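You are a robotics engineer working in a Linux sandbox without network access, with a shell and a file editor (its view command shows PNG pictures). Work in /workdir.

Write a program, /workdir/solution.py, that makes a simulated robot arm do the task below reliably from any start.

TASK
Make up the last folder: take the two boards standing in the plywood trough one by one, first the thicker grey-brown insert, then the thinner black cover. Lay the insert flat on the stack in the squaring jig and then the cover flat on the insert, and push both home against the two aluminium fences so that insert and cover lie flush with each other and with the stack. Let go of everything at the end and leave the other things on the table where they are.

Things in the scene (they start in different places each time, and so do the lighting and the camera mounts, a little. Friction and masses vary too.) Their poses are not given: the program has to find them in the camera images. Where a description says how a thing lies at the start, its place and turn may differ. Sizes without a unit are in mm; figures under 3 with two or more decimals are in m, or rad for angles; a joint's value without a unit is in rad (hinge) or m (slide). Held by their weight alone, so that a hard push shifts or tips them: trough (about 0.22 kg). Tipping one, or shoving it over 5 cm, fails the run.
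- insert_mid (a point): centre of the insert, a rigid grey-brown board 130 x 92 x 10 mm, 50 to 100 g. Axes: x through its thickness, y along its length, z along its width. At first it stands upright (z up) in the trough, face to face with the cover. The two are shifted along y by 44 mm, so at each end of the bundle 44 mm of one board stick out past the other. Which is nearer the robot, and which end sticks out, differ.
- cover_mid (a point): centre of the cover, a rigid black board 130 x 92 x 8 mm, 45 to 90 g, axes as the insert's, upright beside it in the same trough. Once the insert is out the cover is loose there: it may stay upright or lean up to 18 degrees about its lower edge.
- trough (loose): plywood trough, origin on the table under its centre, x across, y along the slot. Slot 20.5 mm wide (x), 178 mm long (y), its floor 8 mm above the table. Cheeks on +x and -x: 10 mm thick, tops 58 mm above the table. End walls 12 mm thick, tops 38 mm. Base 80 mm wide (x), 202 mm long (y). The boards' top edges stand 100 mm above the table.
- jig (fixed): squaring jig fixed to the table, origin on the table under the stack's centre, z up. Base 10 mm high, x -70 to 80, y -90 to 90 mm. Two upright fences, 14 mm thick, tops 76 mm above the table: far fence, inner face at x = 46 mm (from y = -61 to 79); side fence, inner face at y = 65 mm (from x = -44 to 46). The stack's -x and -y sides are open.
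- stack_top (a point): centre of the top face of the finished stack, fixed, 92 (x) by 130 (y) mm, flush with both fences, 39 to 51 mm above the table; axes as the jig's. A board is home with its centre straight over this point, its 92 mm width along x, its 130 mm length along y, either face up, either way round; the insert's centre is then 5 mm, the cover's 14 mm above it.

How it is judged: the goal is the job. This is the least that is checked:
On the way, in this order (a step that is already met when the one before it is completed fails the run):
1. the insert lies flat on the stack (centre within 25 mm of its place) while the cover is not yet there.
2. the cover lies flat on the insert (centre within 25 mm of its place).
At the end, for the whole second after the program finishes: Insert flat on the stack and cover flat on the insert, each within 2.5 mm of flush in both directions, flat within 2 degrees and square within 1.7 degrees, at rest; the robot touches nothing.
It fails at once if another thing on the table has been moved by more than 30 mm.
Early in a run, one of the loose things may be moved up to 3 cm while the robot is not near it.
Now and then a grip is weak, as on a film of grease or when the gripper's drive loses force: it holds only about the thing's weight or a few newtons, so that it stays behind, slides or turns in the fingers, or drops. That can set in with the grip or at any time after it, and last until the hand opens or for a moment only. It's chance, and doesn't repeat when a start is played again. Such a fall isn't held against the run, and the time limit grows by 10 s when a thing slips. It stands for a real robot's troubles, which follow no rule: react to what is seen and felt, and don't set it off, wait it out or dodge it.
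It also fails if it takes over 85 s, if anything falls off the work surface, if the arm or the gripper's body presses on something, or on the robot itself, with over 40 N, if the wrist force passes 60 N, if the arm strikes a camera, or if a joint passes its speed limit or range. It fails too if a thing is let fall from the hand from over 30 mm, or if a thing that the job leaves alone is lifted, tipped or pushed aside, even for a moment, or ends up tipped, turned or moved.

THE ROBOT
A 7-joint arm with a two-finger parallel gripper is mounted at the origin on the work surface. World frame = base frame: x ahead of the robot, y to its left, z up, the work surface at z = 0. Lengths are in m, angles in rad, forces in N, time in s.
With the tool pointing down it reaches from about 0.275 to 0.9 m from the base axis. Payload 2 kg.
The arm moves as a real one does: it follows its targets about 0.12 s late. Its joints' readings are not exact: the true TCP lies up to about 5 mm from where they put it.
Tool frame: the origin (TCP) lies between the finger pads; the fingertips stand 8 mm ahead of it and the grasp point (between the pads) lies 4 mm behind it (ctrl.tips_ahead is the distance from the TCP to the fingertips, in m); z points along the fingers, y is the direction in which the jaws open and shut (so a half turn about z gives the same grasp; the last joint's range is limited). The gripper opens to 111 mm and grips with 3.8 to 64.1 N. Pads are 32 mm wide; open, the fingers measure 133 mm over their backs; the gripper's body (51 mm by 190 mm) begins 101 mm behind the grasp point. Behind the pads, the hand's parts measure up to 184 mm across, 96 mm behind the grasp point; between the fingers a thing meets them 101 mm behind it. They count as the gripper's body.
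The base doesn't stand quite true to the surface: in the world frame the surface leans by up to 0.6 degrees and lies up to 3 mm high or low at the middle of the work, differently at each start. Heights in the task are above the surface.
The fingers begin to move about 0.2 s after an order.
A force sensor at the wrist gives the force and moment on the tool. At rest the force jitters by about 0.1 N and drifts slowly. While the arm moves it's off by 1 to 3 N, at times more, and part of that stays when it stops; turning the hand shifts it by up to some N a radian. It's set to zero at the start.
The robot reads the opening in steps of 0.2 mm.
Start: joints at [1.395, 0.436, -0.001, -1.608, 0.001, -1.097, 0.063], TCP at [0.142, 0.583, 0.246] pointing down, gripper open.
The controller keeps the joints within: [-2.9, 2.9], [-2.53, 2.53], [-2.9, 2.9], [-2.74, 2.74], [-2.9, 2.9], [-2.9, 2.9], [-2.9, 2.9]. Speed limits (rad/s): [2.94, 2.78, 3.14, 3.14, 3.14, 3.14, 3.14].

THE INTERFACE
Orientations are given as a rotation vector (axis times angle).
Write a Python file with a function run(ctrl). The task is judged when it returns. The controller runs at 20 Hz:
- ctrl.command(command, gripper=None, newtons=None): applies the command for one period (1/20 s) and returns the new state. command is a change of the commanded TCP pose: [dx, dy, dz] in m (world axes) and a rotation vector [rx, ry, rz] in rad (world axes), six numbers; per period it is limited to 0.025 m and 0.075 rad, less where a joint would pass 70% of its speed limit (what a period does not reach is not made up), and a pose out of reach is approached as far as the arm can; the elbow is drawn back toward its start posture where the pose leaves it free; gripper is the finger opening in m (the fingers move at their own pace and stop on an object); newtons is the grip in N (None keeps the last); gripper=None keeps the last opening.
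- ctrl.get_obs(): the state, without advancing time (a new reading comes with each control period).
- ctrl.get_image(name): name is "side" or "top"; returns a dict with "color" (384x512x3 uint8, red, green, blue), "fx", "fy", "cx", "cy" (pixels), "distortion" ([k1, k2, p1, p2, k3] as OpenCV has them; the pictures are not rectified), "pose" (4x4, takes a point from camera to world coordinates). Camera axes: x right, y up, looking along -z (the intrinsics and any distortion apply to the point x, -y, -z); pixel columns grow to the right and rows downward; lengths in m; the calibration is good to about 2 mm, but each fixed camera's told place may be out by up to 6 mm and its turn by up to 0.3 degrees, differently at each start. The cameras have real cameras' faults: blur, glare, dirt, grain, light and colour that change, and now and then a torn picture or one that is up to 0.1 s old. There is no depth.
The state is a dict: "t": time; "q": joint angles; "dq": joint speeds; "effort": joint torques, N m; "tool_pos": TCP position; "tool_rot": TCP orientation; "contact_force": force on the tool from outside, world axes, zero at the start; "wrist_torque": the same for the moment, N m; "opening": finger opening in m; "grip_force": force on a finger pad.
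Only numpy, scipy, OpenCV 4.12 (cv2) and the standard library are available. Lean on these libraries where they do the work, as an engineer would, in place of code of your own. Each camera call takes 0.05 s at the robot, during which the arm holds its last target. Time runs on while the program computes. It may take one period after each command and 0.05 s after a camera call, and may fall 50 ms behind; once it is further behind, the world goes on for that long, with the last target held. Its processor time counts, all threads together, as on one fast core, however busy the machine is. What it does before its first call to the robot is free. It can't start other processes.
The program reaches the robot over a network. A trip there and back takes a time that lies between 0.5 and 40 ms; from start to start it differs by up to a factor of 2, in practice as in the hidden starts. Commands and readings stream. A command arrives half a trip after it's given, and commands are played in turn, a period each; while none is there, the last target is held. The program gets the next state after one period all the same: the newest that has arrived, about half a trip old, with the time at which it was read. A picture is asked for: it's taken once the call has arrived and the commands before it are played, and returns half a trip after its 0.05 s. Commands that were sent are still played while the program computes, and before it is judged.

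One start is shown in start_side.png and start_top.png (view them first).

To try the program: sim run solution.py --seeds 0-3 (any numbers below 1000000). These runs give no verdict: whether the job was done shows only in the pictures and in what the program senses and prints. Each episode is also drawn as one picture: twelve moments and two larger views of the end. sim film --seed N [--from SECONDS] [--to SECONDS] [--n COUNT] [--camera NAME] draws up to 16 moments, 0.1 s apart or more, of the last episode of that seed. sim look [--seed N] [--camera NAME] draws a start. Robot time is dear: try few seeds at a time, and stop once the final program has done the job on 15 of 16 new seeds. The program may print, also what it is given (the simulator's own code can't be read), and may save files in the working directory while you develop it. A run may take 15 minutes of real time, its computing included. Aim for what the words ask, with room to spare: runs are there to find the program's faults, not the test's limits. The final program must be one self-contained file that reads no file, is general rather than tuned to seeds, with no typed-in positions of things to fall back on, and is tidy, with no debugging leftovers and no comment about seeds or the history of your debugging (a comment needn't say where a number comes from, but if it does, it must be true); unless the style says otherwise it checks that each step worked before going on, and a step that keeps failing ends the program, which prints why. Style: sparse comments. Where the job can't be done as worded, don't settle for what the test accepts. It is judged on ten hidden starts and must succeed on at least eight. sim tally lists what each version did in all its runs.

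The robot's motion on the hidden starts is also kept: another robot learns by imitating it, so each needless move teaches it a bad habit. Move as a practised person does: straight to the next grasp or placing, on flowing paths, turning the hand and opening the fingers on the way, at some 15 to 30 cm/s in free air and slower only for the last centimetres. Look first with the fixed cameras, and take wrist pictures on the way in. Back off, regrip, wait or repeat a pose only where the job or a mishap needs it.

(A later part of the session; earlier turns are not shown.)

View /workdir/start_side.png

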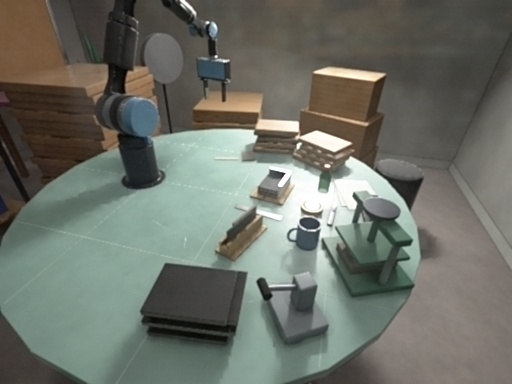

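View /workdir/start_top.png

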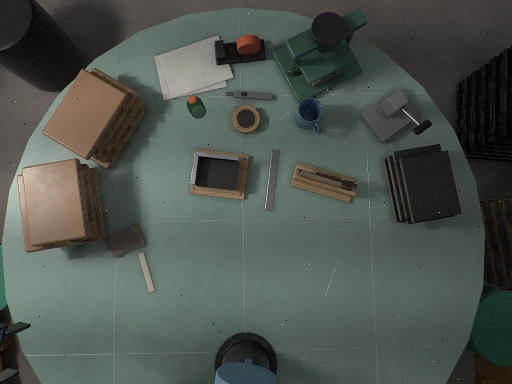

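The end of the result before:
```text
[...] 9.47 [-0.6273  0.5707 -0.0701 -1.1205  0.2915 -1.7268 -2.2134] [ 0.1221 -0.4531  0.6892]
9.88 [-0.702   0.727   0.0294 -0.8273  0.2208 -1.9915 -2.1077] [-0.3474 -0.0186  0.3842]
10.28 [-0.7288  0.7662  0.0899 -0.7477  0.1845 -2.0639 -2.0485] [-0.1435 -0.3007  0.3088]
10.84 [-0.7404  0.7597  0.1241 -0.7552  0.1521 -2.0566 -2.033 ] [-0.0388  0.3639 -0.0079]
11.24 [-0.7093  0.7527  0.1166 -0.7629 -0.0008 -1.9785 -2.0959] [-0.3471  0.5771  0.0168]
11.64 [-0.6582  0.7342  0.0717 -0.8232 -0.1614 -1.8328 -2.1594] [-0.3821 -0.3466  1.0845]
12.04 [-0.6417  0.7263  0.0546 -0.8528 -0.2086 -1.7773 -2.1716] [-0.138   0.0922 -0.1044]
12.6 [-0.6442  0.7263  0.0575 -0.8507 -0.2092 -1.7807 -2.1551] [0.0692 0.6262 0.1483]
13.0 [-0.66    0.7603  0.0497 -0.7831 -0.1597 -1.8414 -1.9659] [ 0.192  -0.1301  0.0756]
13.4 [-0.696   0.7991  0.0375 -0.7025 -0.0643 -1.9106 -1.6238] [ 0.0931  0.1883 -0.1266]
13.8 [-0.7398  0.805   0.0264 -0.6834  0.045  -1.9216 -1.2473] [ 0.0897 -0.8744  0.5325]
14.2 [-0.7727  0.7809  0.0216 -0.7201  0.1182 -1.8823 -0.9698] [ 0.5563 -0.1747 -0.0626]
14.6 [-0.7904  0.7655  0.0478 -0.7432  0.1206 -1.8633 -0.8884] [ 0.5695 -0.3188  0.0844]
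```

```bash
cd /workdir; cat > kin.py <<'E'
import numpy as np
from scipy.spatial.transform import Rotation as R
AX=np.array([[0,0,1],[0,1,0],[0,0,1],[0,-1,0],[0,0,1],[0,-1,0],[0,0,1]],float)
OFF=np.array([[0,0,.3076],[0,.09,0],[0,0,.5282],[0,-.078,0],[0,0,.4222],[0,-.05,0],[0,0,0],[0,0,.3472]])
Q0=np.array([1.395,0.436,-0.001,-1.608,0.001,-1.097,0.063])
LIM=np.array([2.9,2.53,2.9,2.74,2.9,2.9,2.9]);VL=np.array([2.94,2.78,3.14,3.14,3.14,3.14,3.14])
def rot(a,t):
    c,s=np.cos(t),np.sin(t)
    if a[2]: return np.array([[c,-s,0],[s,c,0],[0,0,1]])
    s*=a[1]; return np.array([[c,0,s],[0,1,0],[-s,0,c]])
def fk(q):
    p=OFF[0].copy();M=np.eye(3);ps=[];zs=[]
    for j in range(7):
        ps.append(p);zs.append(M@AX[j]);M=M@rot(AX[j],q[j]);p=p+M@OFF[j+1]
    ps=np.array(ps);zs=np.array(zs)
    return p,M@np.diag([-1,-1,1]),np.vstack([np.cross(zs,p-ps).T,zs.T]),ps
E
cat > ns.py <<'E'
from kin import *
import pickle
np.set_printoptions(precision=3,suppress=True,linewidth=170)
log,ims=pickle.load(open('data/probe1.pkl','rb'))
print(max(np.abs(fk(o['q'])[0]-o['tool_pos']).max() for o in log))
A=[];b=[];T=[]
for o in log:
    J=fk(o['q'])[2];u,s,vt=np.linalg.svd(J);n=vt[-1];n=n*np.sign(n[2])
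    A.append(n*(Q0-o['q']));b.append(n@o['dq']);T.append((o['t'],s[-1],*n))
A=np.array(A);b=np.array(b);T=np.array(T)
m=(T[:,0]<4.6)|(T[:,0]>8.2)
w=np.linalg.lstsq(A[m],b[m],rcond=None)[0];print(w,np.std(A[m]@w-b[m]),np.std(b[m]))
for i in range(0,len(b),4):print(T[i],round(b[i],3),round(A[i]@w,3),round(A[i,2],3))
import cv2
z=[cv2.resize(i['color'][0:200,60:300,::-1],None,fx=3,fy=3,interpolation=cv2.INTER_CUBIC) for n,i,o in ims if n=='side'][3:]
cv2.imwrite('z.png',cv2.vconcat([cv2.hconcat(z[:2]),cv2.hconcat(z[2:])]))
E
python3 ns.py
```

View /workdir/z.png

```text
0.00010155449333668076
[-0.025  0.232  0.46   0.415  0.317  0.779 -0.02 ] 0.014370283869032071 0.05085209703398539
[ 0.2    0.25  -0.499 -0.14   0.709 -0.161 -0.337  0.021  0.297] 0.001 0.0 0.0
[ 0.4    0.25  -0.501 -0.14   0.709 -0.161 -0.336  0.021  0.297] -0.0 -0.0 0.0
[ 0.6    0.254 -0.511 -0.142  0.71  -0.159 -0.323  0.021  0.291] 0.001 0.0 0.008
[ 0.8    0.258 -0.528 -0.145  0.711 -0.156 -0.302  0.02   0.279] 0.003 0.002 0.02
[ 1.     0.263 -0.548 -0.148  0.713 -0.152 -0.278  0.019  0.264] 0.0 0.005 0.037
[ 1.2    0.265 -0.566 -0.152  0.713 -0.149 -0.255  0.017  0.246] 0.01 0.011 0.059
[ 1.4    0.264 -0.579 -0.155  0.713 -0.145 -0.238  0.016  0.231] 0.018 0.02 0.084
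[ 1.6    0.262 -0.584 -0.16   0.712 -0.143 -0.234  0.015  0.226] 0.029 0.032 0.109
[ 1.8    0.26  -0.58  -0.165  0.711 -0.142 -0.241  0.017  0.23 ] 0.049 0.043 0.129
[ 2.     0.26  -0.568 -0.17   0.709 -0.142 -0.258  0.02   0.243] 0.056 0.052 0.142
[ 2.2    0.262 -0.552 -0.173  0.706 -0.144 -0.279  0.024  0.259] 0.066 0.058 0.146
[ 2.4    0.261 -0.537 -0.176  0.705 -0.146 -0.297  0.027  0.272] 0.063 0.062 0.144
[ 2.6    0.261 -0.527 -0.175  0.704 -0.148 -0.308  0.029  0.279] 0.068 0.062 0.138
[ 2.8    0.261 -0.525 -0.174  0.704 -0.148 -0.311  0.03   0.281] 0.06 0.059 0.13
[ 3.     0.261 -0.526 -0.172  0.705 -0.149 -0.309  0.029  0.28 ] 0.063 0.056 0.123
[ 3.358  0.261 -0.529 -0.17   0.706 -0.149 -0.305  0.028  0.278] 0.034 0.052 0.117
[ 3.558  0.261 -0.535 -0.168  0.703 -0.149 -0.304  0.026  0.277] 0.064 0.049 0.116
[ 3.758  0.255 -0.547 -0.166  0.696 -0.147 -0.303  0.022  0.273] 0.045 0.045 0.125
[ 3.958  0.226 -0.561 -0.164  0.684 -0.144 -0.307  0.019  0.274] 0.041 0.043 0.139
[ 4.158  0.176 -0.569 -0.158  0.664 -0.142 -0.327  0.019  0.289] 0.035 0.038 0.154
[ 4.358  0.119 -0.554 -0.146  0.622 -0.141 -0.382  0.03   0.343] -0.003 0.024 0.154
[ 4.558  0.066 -0.484 -0.114  0.54  -0.143 -0.477  0.062  0.459] 0.006 -0.02 0.086
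[ 4.758  0.036 -0.515 -0.096  0.598 -0.145 -0.392  0.081  0.432] 0.192 -0.086 -0.096
[ 4.958  0.029 -0.624 -0.102  0.72  -0.133 -0.135  0.071  0.203] 0.941 -0.166 -0.263
[ 5.158  0.033 -0.657 -0.101  0.733 -0.115  0.076  0.036 -0.001] -0.347 -0.237 -0.375
[ 5.358  0.038 -0.666 -0.107  0.725 -0.118  0.065  0.028 -0.006] -0.356 -0.195 -0.305
[ 5.558  0.04  -0.668 -0.108  0.724 -0.118  0.059  0.027 -0.003] -0.122 -0.182 -0.285
[ 5.758  0.04  -0.668 -0.108  0.724 -0.119  0.055  0.028  0.   ] -0.001 -0.18 -0.28
[ 6.117  0.041 -0.668 -0.108  0.724 -0.119  0.052  0.029  0.003] -0.008 -0.18 -0.28
[ 6.317  0.049 -0.672 -0.111  0.72  -0.119  0.053  0.021 -0.004] -0.579 -0.159 -0.247
[ 6.517  0.064 -0.684 -0.116  0.709 -0.12   0.033  0.009 -0.004] -1.07 -0.094 -0.14
[ 6.717  0.077 -0.696 -0.118  0.698 -0.119  0.006 -0.001 -0.003] -1.095 -0.023 -0.015
[ 6.917  0.083 -0.707 -0.119  0.688 -0.114 -0.014 -0.009 -0.005] -0.735 0.035 0.086
[ 7.117  0.084 -0.71  -0.118  0.684 -0.112 -0.02  -0.013 -0.007] -0.016 0.056 0.123
[ 7.317  0.084 -0.71  -0.118  0.684 -0.112 -0.02  -0.013 -0.007] 0.008 0.056 0.123
[ 7.675  0.084 -0.71  -0.118  0.684 -0.112 -0.02  -0.013 -0.007] -0.001 0.056 0.123
[ 7.875  0.092 -0.708 -0.119  0.686 -0.113 -0.025 -0.009 -0.002] 0.005 0.056 0.125
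[ 8.075  0.114 -0.698 -0.124  0.693 -0.116 -0.051  0.007  0.025] 0.034 0.057 0.131
[ 8.275  0.148 -0.678 -0.133  0.702 -0.121 -0.095  0.03   0.069] 0.056 0.064 0.141
[ 8.475  0.193 -0.645 -0.146  0.712 -0.128 -0.147  0.055  0.119] 0.077 0.075 0.148
[ 8.675  0.247 -0.603 -0.159  0.721 -0.135 -0.198  0.077  0.166] 0.097 0.092 0.15
[ 8.875  0.261 -0.555 -0.169  0.731 -0.142 -0.242  0.093  0.204] 0.121 0.111 0.139
[ 9.075  0.246 -0.505 -0.173  0.741 -0.149 -0.281  0.1    0.234] 0.138 0.129 0.118
[ 9.275  0.225 -0.454 -0.171  0.752 -0.157 -0.316  0.1    0.255] 0.151 0.143 0.089
[ 9.475  0.201 -0.404 -0.165  0.762 -0.165 -0.349  0.095  0.267] 0.155 0.15 0.053
[ 9.675  0.176 -0.356 -0.157  0.77  -0.172 -0.38   0.087  0.272] 0.152 0.151 0.014
[ 9.875  0.153 -0.317 -0.15   0.775 -0.18  -0.406  0.079  0.269] 0.145 0.146 -0.024
[10.075  0.14  -0.296 -0.145  0.777 -0.185 -0.421  0.074  0.264] 0.166 0.138 -0.053
[10.275  0.138 -0.297 -0.141  0.778 -0.187 -0.419  0.071  0.265] 0.137 0.128 -0.071
[10.642  0.138 -0.304 -0.137  0.779 -0.188 -0.413  0.069  0.266] 0.005 0.114 -0.092
[10.842  0.138 -0.305 -0.135  0.779 -0.189 -0.413  0.065  0.267] 0.119 0.106 -0.097
[11.042  0.137 -0.304 -0.135  0.778 -0.191 -0.417  0.051  0.267] 0.104 0.085 -0.1
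[11.242  0.136 -0.304 -0.137  0.774 -0.191 -0.426  0.031  0.266] 0.064 0.061 -0.091
[11.442  0.139 -0.307 -0.14   0.769 -0.19  -0.433  0.009  0.265] 0.043 0.038 -0.074
[11.642  0.143 -0.313 -0.142  0.764 -0.188 -0.439 -0.01   0.265] 0.024 0.022 -0.056
[11.842  0.147 -0.318 -0.144  0.76  -0.186 -0.441 -0.022  0.265] 0.011 0.013 -0.044
[12.042  0.147 -0.319 -0.144  0.76  -0.186 -0.442 -0.024  0.265] 0.004 0.011 -0.042
[12.4    0.147 -0.319 -0.144  0.76  -0.186 -0.441 -0.024  0.265] 0.005 0.01 -0.044
[12.6    0.147 -0.319 -0.144  0.76  -0.186 -0.441 -0.024  0.265] 0.022 0.011 -0.044
[12.8    0.143 -0.309 -0.145  0.761 -0.187 -0.447 -0.018  0.263] 0.02 0.019 -0.043
[13.     0.137 -0.295 -0.147  0.762 -0.188 -0.457 -0.008  0.259] 0.036 0.035 -0.039
[13.2    0.131 -0.278 -0.149  0.762 -0.19  -0.468  0.004  0.254] 0.053 0.055 -0.034
[13.4    0.126 -0.265 -0.15   0.762 -0.19  -0.477  0.018  0.248] 0.078 0.078 -0.029
[13.6    0.124 -0.258 -0.151  0.762 -0.19  -0.483  0.031  0.244] 0.095 0.1 -0.025
[13.8    0.125 -0.257 -0.152  0.762 -0.189 -0.484  0.043  0.241] 0.114 0.118 -0.021
[14.     0.129 -0.263 -0.152  0.762 -0.188 -0.482  0.052  0.24 ] 0.128 0.13 -0.018
[14.2    0.133 -0.271 -0.151  0.761 -0.187 -0.478  0.059  0.241] 0.116 0.137 -0.017
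[14.4    0.135 -0.278 -0.15   0.761 -0.186 -0.473  0.061  0.242] 0.13 0.135 -0.023
[14.6    0.136 -0.284 -0.146  0.762 -0.188 -0.469  0.06   0.243] 0.126 0.126 -0.037
```

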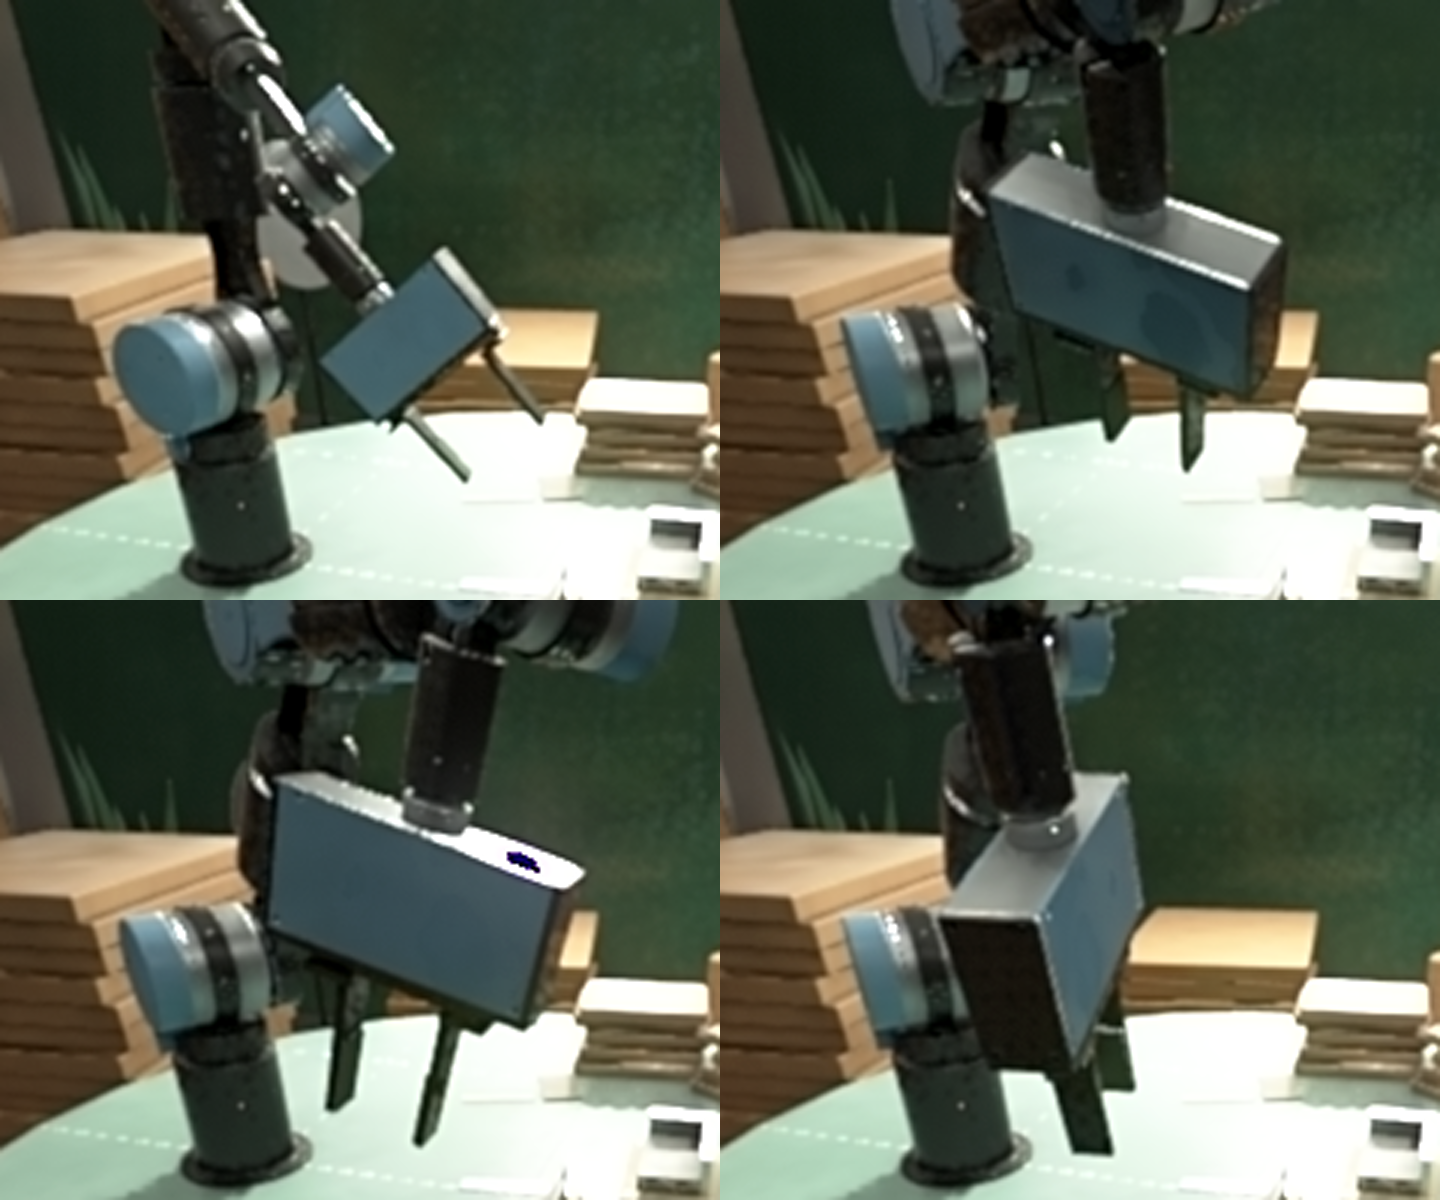

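```bash
cd /workdir; cat > grab.py <<'E'
import pickle, zlib
def run(ctrl):
    ims=[(n,ctrl.get_image(n)) for n in ('top','side','top','side','top')]
    k=zlib.crc32(ims[0][1]['pose'].tobytes())
    pickle.dump(ims,open(f'data/g_{k}.pkl','wb')); print('KEY',k)
E
sim run grab.py --seeds 1-30 > grab.out; head -12 grab.out; python3 - <<'E'
import re,os
t=open('grab.out').read()
for s,k in re.findall(r'seed (\d+): ran.*?KEY (\d+)',t,re.S): os.rename(f'data/g_{k}.pkl',f'data/s{s}.pkl')
E
ls data
```

```text
seed 1: ran (1.65 s)
  peaks (forces smoothed over 0.04 s; joint_speed as a share of its limit): {'wrist_N': 0.02, 'joint_speed': 0.0}
  printed:
    KEY 667060254
seed 2: ran (1.68 s)
  peaks (forces smoothed over 0.04 s; joint_speed as a share of its limit): {'wrist_N': 0.02, 'joint_speed': 0.0}
  printed:
    KEY 3276784183
seed 3: ran (1.69 s)
  peaks (forces smoothed over 0.04 s; joint_speed as a share of its limit): {'wrist_N': 0.02, 'joint_speed': 0.0}
  printed:
    KEY 312788939
probe1.pkl
s1.pkl
s10.pkl
s11.pkl
s12.pkl
s13.pkl
s14.pkl
s15.pkl
s16.pkl
s17.pkl
s18.pkl
s19.pkl
s2.pkl
s20.pkl
s21.pkl
s22.pkl
s23.pkl
s24.pkl
s25.pkl
s26.pkl
s27.pkl
s28.pkl
s29.pkl
s3.pkl
s30.pkl
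s4.pkl
s5.pkl
s6.pkl
s7.pkl
s8.pkl
s9.pkl
```

```bash
cd /workdir; cat > v0.py <<'E'
import pickle,cv2,numpy as np
def proj(im,P):
    T=im['pose'];c=(P-T[:3,3])@T[:3,:3]*[1,-1,-1]
    K=np.array([[im['fx'],0,im['cx']],[0,im['fy'],im['cy']],[0,0,1]])
    return cv2.projectPoints(c.reshape(-1,3),np.zeros(3),np.zeros(3),K,np.array(im['distortion'],float))[0].reshape(P.shape[:-1]+(2,))
out=[]
xs=np.arange(.80,.36,-.002);ys=np.arange(.42,-.42,-.002)
G=np.stack(np.broadcast_arrays(xs[:,None],ys[None],0.01),-1)
for s in range(1,31):
    ims=pickle.load(open(f'data/s{s}.pkl','rb'));im=ims[0][1]
    uv=proj(im,G).astype(np.float32)
    o=cv2.remap(im['color'][...,::-1].copy(),uv,None,cv2.INTER_CUBIC)
    cv2.putText(o,str(s),(5,20),0,.7,(0,255,255),2);out.append(o)
    if s<6: print(im['pose'][:3,3],ims[1][1]['pose'][:3,3],im['fx'],ims[1][1]['fx'],ims[1][1]['distortion'])
out+= [out[0]*0]*2
cv2.imwrite('z.png',cv2.vconcat([cv2.hconcat(out[i:i+4]) for i in range(0,32,4)]))
E
python3 v0.py
```

View /workdir/z.png

```text
[ 0.45426112 -0.03588969  1.22032349] [ 0.81487127 -0.98314263  0.6555188 ] 368.848 279.75466666666665 [0. 0. 0. 0. 0.]
[ 0.453431   -0.02809858  1.2241411 ] [ 0.80452284 -0.98425717  0.672243  ] 368.848 279.75466666666665 [0. 0. 0. 0. 0.]
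[ 0.45646621 -0.03992487  1.22238685] [ 0.78304359 -0.97582415  0.64065262] 368.848 279.75466666666665 [0. 0. 0. 0. 0.]
[ 0.45241106 -0.04749997  1.22657832] [ 0.82903251 -1.00945565  0.67488678] 368.848 279.75466666666665 [0. 0. 0. 0. 0.]
[ 0.45433265 -0.03511415  1.2098029 ] [ 0.79258243 -0.99246654  0.65356242] 368.848 279.75466666666665 [0. 0. 0. 0. 0.]
```

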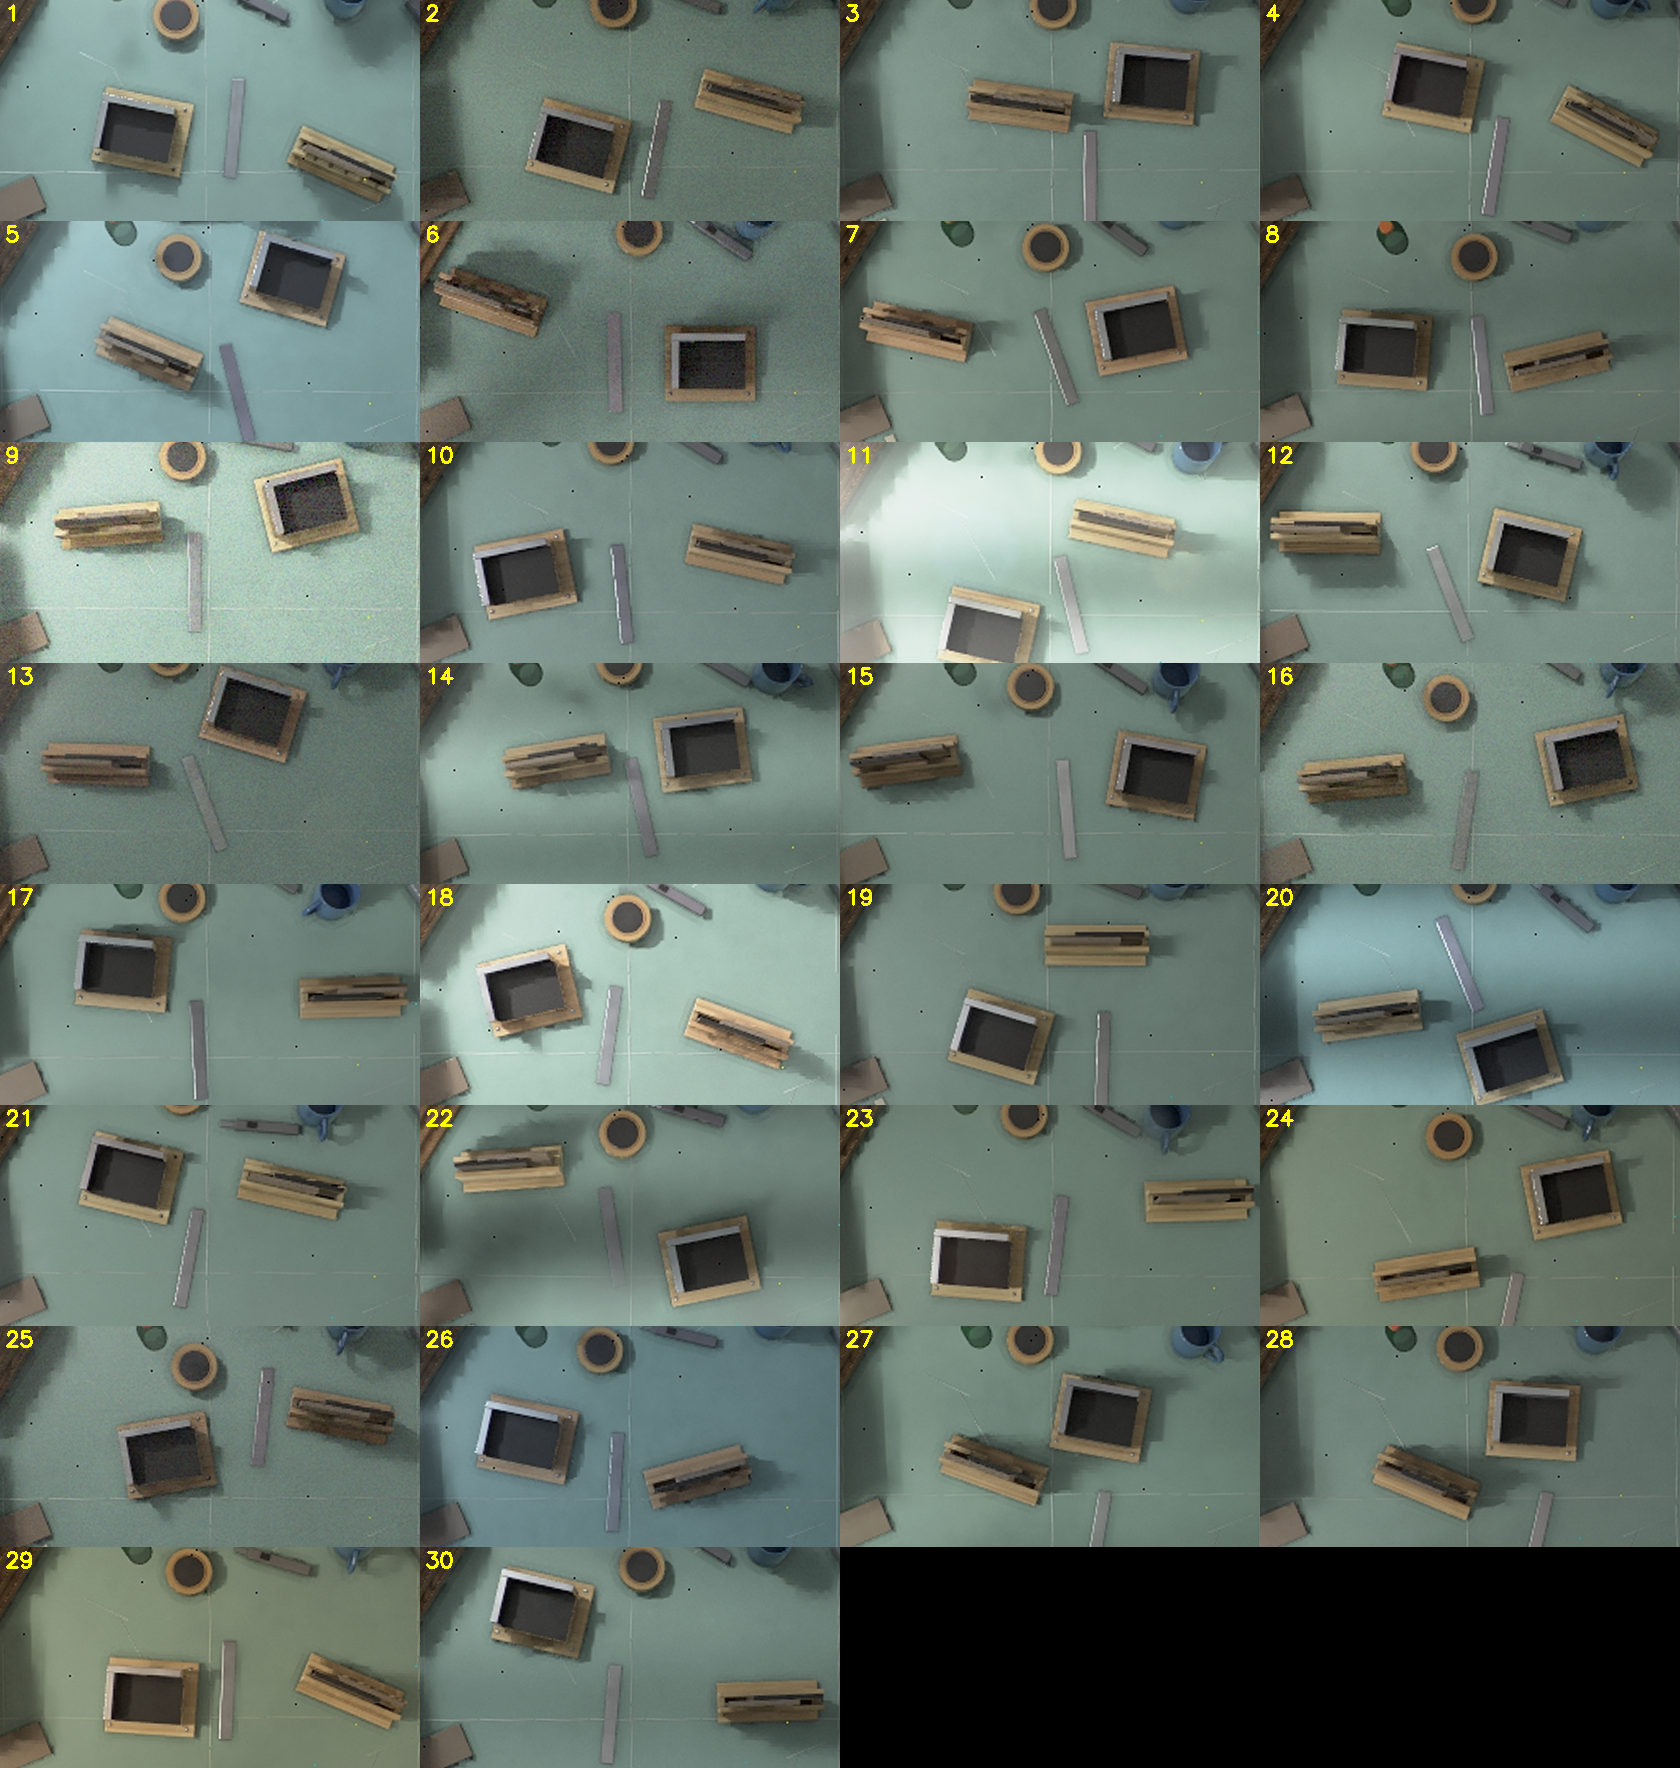

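```bash
cd /workdir; cat >> kin.py <<'E'
W=np.array([0,1,1,1,1,1,0.])
def step(q,p,M,k=.025,lam=.02,W=W):
    q1=q.copy()
    for it in range(4):
        p1,M1,J,_=fk(q1);e=np.r_[p-p1,R.from_matrix(M@M1.T).as_rotvec()]
        dq=J.T@np.linalg.solve(J@J.T+lam**2*np.eye(6),e)
        if it==0:
            n=np.linalg.svd(J)[2][-1];dq+=n*(n@(k*W*(Q0-q)))
        q1=np.clip(q1+dq,-LIM+.013,LIM-.013)
    r=np.max(np.abs(q1-q)/(VL*.05))
    return q+(q1-q)*min(1,.7/max(r,1e-9)),r
E
cat > ns2.py <<'E'
from kin import *
import pickle
np.set_printoptions(precision=2,suppress=True,linewidth=170)
log,ims=pickle.load(open('data/probe1.pkl','rb'))
for k,Wt in [(.025,W),(.02,W),(.03,W),(.025,np.ones(7)),(.025,np.array([0,0,1,0,0,0,0])),(.025,np.array([0,.5,1,.8,.65,1.5,0]))]:
    q=Q0.copy();print(k,Wt)
    for i,o in enumerate(log[:100]):
        q,r=step(q,o['cp'],R.from_rotvec(o['cr']).as_matrix(),k,W=Wt)
        if i in(40,55,80,86,90,94): print(i,q,log[i+2]['q'])
E
python3 ns2.py
```

```text
0.025 [0. 1. 1. 1. 1. 1. 0.]
40 [ 0.52  0.32 -0.21 -1.79  0.08 -1.03 -1.27] [ 0.53  0.31 -0.21 -1.8   0.07 -1.03 -1.25]
55 [ 0.4   0.35 -0.18 -1.75  0.07 -1.05 -1.38] [ 0.4   0.35 -0.17 -1.75  0.07 -1.05 -1.37]
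80 [ 0.22  0.16 -0.23 -2.22  0.13 -0.26 -1.68] [ 0.24  0.16 -0.23 -2.2   0.1  -0.3  -1.65]
86 [-0.29  0.09  0.18 -2.33  0.64 -0.11 -2.27] [-0.25  0.09  0.16 -2.33  0.56 -0.11 -2.22]
90 [-0.38  0.11  0.13 -2.34  1.08 -0.19 -2.52] [-0.52  0.07  0.36 -2.36  0.95 -0.11 -2.65]
94 [-0.13  0.21 -0.28 -2.27  1.41 -0.39 -2.68] [-0.73  0.04  0.51 -2.37  1.15 -0.14 -2.89]
0.02 [0. 1. 1. 1. 1. 1. 0.]
40 [ 0.52  0.33 -0.21 -1.79  0.08 -1.03 -1.27] [ 0.53  0.31 -0.21 -1.8   0.07 -1.03 -1.25]
55 [ 0.41  0.36 -0.19 -1.74  0.07 -1.05 -1.38] [ 0.4   0.35 -0.17 -1.75  0.07 -1.05 -1.37]
80 [ 0.23  0.16 -0.24 -2.22  0.14 -0.26 -1.69] [ 0.24  0.16 -0.23 -2.2   0.1  -0.3  -1.65]
86 [-0.28  0.09  0.17 -2.33  0.65 -0.11 -2.28] [-0.25  0.09  0.16 -2.33  0.56 -0.11 -2.22]
90 [-0.37  0.11  0.13 -2.33  1.09 -0.19 -2.53] [-0.52  0.07  0.36 -2.36  0.95 -0.11 -2.65]
94 [-0.13  0.21 -0.29 -2.27  1.42 -0.39 -2.68] [-0.73  0.04  0.51 -2.37  1.15 -0.14 -2.89]
0.03 [0. 1. 1. 1. 1. 1. 0.]
40 [ 0.52  0.32 -0.2  -1.79  0.07 -1.03 -1.27] [ 0.53  0.31 -0.21 -1.8   0.07 -1.03 -1.25]
55 [ 0.39  0.35 -0.17 -1.75  0.07 -1.05 -1.37] [ 0.4   0.35 -0.17 -1.75  0.07 -1.05 -1.37]
80 [ 0.21  0.16 -0.22 -2.22  0.12 -0.26 -1.68] [ 0.24  0.16 -0.23 -2.2   0.1  -0.3  -1.65]
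86 [-0.29  0.09  0.18 -2.34  0.63 -0.11 -2.27] [-0.25  0.09  0.16 -2.33  0.56 -0.11 -2.22]
90 [-0.38  0.11  0.14 -2.34  1.07 -0.19 -2.52] [-0.52  0.07  0.36 -2.36  0.95 -0.11 -2.65]
94 [-0.14  0.2  -0.28 -2.27  1.41 -0.39 -2.68] [-0.73  0.04  0.51 -2.37  1.15 -0.14 -2.89]
0.025 [1. 1. 1. 1. 1. 1. 1.]
40 [ 0.54  0.33 -0.23 -1.79  0.09 -1.03 -1.28] [ 0.53  0.31 -0.21 -1.8   0.07 -1.03 -1.25]
55 [ 0.43  0.36 -0.22 -1.74  0.09 -1.05 -1.39] [ 0.4   0.35 -0.17 -1.75  0.07 -1.05 -1.37]
80 [ 0.25  0.17 -0.26 -2.21  0.16 -0.26 -1.71] [ 0.24  0.16 -0.23 -2.2   0.1  -0.3  -1.65]
86 [-0.28  0.09  0.16 -2.33  0.65 -0.11 -2.28] [-0.25  0.09  0.16 -2.33  0.56 -0.11 -2.22]
90 [-0.36  0.11  0.12 -2.33  1.09 -0.19 -2.53] [-0.52  0.07  0.36 -2.36  0.95 -0.11 -2.65]
94 [-0.12  0.22 -0.3  -2.27  1.42 -0.4  -2.68] [-0.73  0.04  0.51 -2.37  1.15 -0.14 -2.89]
0.025 [0 0 1 0 0 0 0]
40 [ 0.51  0.32 -0.19 -1.8   0.07 -1.03 -1.26] [ 0.53  0.31 -0.21 -1.8   0.07 -1.03 -1.25]
55 [ 0.38  0.35 -0.16 -1.75  0.06 -1.05 -1.37] [ 0.4   0.35 -0.17 -1.75  0.07 -1.05 -1.37]
80 [ 0.19  0.15 -0.2  -2.23  0.11 -0.25 -1.66] [ 0.24  0.16 -0.23 -2.2   0.1  -0.3  -1.65]
86 [-0.31  0.09  0.2  -2.34  0.62 -0.11 -2.25] [-0.25  0.09  0.16 -2.33  0.56 -0.11 -2.22]
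90 [-0.39  0.11  0.15 -2.34  1.06 -0.19 -2.5 ] [-0.52  0.07  0.36 -2.36  0.95 -0.11 -2.65]
94 [-0.14  0.19 -0.26 -2.27  1.39 -0.38 -2.67] [-0.73  0.04  0.51 -2.37  1.15 -0.14 -2.89]
0.025 [0.   0.5  1.   0.8  0.65 1.5  0.  ]
40 [ 0.52  0.32 -0.2  -1.79  0.07 -1.03 -1.26] [ 0.53  0.31 -0.21 -1.8   0.07 -1.03 -1.25]
55 [ 0.39  0.35 -0.17 -1.75  0.07 -1.05 -1.37] [ 0.4   0.35 -0.17 -1.75  0.07 -1.05 -1.37]
80 [ 0.21  0.16 -0.22 -2.22  0.12 -0.26 -1.68] [ 0.24  0.16 -0.23 -2.2   0.1  -0.3  -1.65]
86 [-0.29  0.09  0.18 -2.34  0.64 -0.11 -2.27] [-0.25  0.09  0.16 -2.33  0.56 -0.11 -2.22]
90 [-0.38  0.11  0.14 -2.34  1.08 -0.19 -2.52] [-0.52  0.07  0.36 -2.36  0.95 -0.11 -2.65]
94 [-0.14  0.21 -0.28 -2.27  1.41 -0.39 -2.68] [-0.73  0.04  0.51 -2.37  1.15 -0.14 -2.89]
```

```bash
cd /workdir; cat > feas.py <<'E'
from kin import *
np.set_printoptions(precision=2,suppress=True,linewidth=170)
D=np.array([[0,1,0],[1,0,0],[0,0,-1.]])
def ori(yaw,b): return R.from_euler('z',yaw,degrees=True)*R.from_euler('y',-b,degrees=True)*R.from_matrix(D)
def run(jx,jy,yaw,b):
    q=Q0.copy();p,M,_,_=fk(q);r=R.from_matrix(M);Rz=R.from_euler('z',yaw,degrees=True);J=np.array([jx,jy,0])
    gy=-.05*np.sign(jy)
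    x0=.034-.072*np.sin(np.radians(b))
    way=[([.55,-np.sign(jy)*.22,.17],ori(0,0),2.5),(J+Rz.apply([x0,gy,.17]),ori(yaw,b),2),(J+Rz.apply([x0,gy,.115]),ori(yaw,b),1),(J+Rz.apply([-.025,gy,.07]),ori(yaw,b),1.5),(J+Rz.apply([-.07,-.08,.1]),ori(yaw+35,0),1.5),(J+Rz.apply([-.035,-.045,.04]),ori(yaw+35,0),1.)]
    Qs=[];rs=[];sv=[]
    for p1,r1,T in way:
        n=int(T*20);w=(r1*r.inv()).as_rotvec()
        for k in range(1,n+1):
            u=k/n;s=u*u*(3-2*u)
            q,rr=step(q,p+(p1-p)*s,(R.from_rotvec(w*s)*r).as_matrix());Qs.append(q);rs.append(rr);sv.append(np.linalg.svd(fk(q)[2])[1][-1])
        p,r=np.array(p1),r1
    Qs=np.array(Qs)[50:]
    return max(rs[50:]),min(sv),np.abs(Qs[:,4]).max(),Qs[:,5].max(),Qs[:,6].min(),Qs[:,3].min()
for jx in(.42,.47,.55,.68):
  for b in (10,15,20,25,30):
    r=np.array([run(jx,jy,yaw,b) for jy in(-.22,-.1,.1,.22) for yaw in(-15,0,15)])
    print(jx,b,'speed %.2f sv %.3f q5 %.2f q6max %.2f q7 %.2f q4 %.2f'%(r[:,0].max(),r[:,1].min(),r[:,2].max(),r[:,3].max(),r[:,4].min(),r[:,5].min()))
E
time python3 feas.py
```

```text
0.42 10 speed 0.33 sv 0.132 q5 0.35 q6max -0.22 q7 -2.89 q4 -2.40
0.42 15 speed 0.39 sv 0.093 q5 0.55 q6max -0.07 q7 -2.89 q4 -2.45
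0.42 20 speed 0.48 sv 0.048 q5 0.86 q6max 0.09 q7 -2.89 q4 -2.54
0.42 25 speed 0.62 sv 0.036 q5 0.95 q6max 0.27 q7 -2.89 q4 -2.71
0.42 30 speed 3.84 sv 0.002 q5 1.97 q6max 0.46 q7 -2.89 q4 -2.73
0.47 10 speed 0.30 sv 0.162 q5 0.28 q6max -0.28 q7 -2.89 q4 -2.29
0.47 15 speed 0.35 sv 0.124 q5 0.45 q6max -0.13 q7 -2.89 q4 -2.35
0.47 20 speed 0.42 sv 0.085 q5 0.63 q6max 0.02 q7 -2.89 q4 -2.42
0.47 25 speed 0.53 sv 0.050 q5 0.89 q6max 0.18 q7 -2.89 q4 -2.54
0.47 30 speed 0.97 sv 0.038 q5 1.03 q6max 0.37 q7 -2.89 q4 -2.67
0.55 10 speed 0.27 sv 0.210 q5 0.20 q6max -0.38 q7 -2.88 q4 -2.11
0.55 15 speed 0.30 sv 0.171 q5 0.32 q6max -0.24 q7 -2.89 q4 -2.17
0.55 20 speed 0.35 sv 0.135 q5 0.47 q6max -0.09 q7 -2.89 q4 -2.25
0.55 25 speed 0.42 sv 0.104 q5 0.66 q6max 0.06 q7 -2.89 q4 -2.33
0.55 30 speed 0.53 sv 0.071 q5 0.78 q6max 0.23 q7 -2.89 q4 -2.44
0.68 10 speed 0.24 sv 0.214 q5 0.13 q6max -0.55 q7 -2.75 q4 -1.80
0.68 15 speed 0.25 sv 0.214 q5 0.17 q6max -0.41 q7 -2.76 q4 -1.87
0.68 20 speed 0.28 sv 0.206 q5 0.26 q6max -0.26 q7 -2.76 q4 -1.94
0.68 25 speed 0.31 sv 0.173 q5 0.37 q6max -0.12 q7 -2.77 q4 -2.02
0.68 30 speed 0.36 sv 0.151 q5 0.49 q6max 0.04 q7 -2.77 q4 -2.11

real	0m59.212s
user	0m59.750s
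sys	0m0.052s
```

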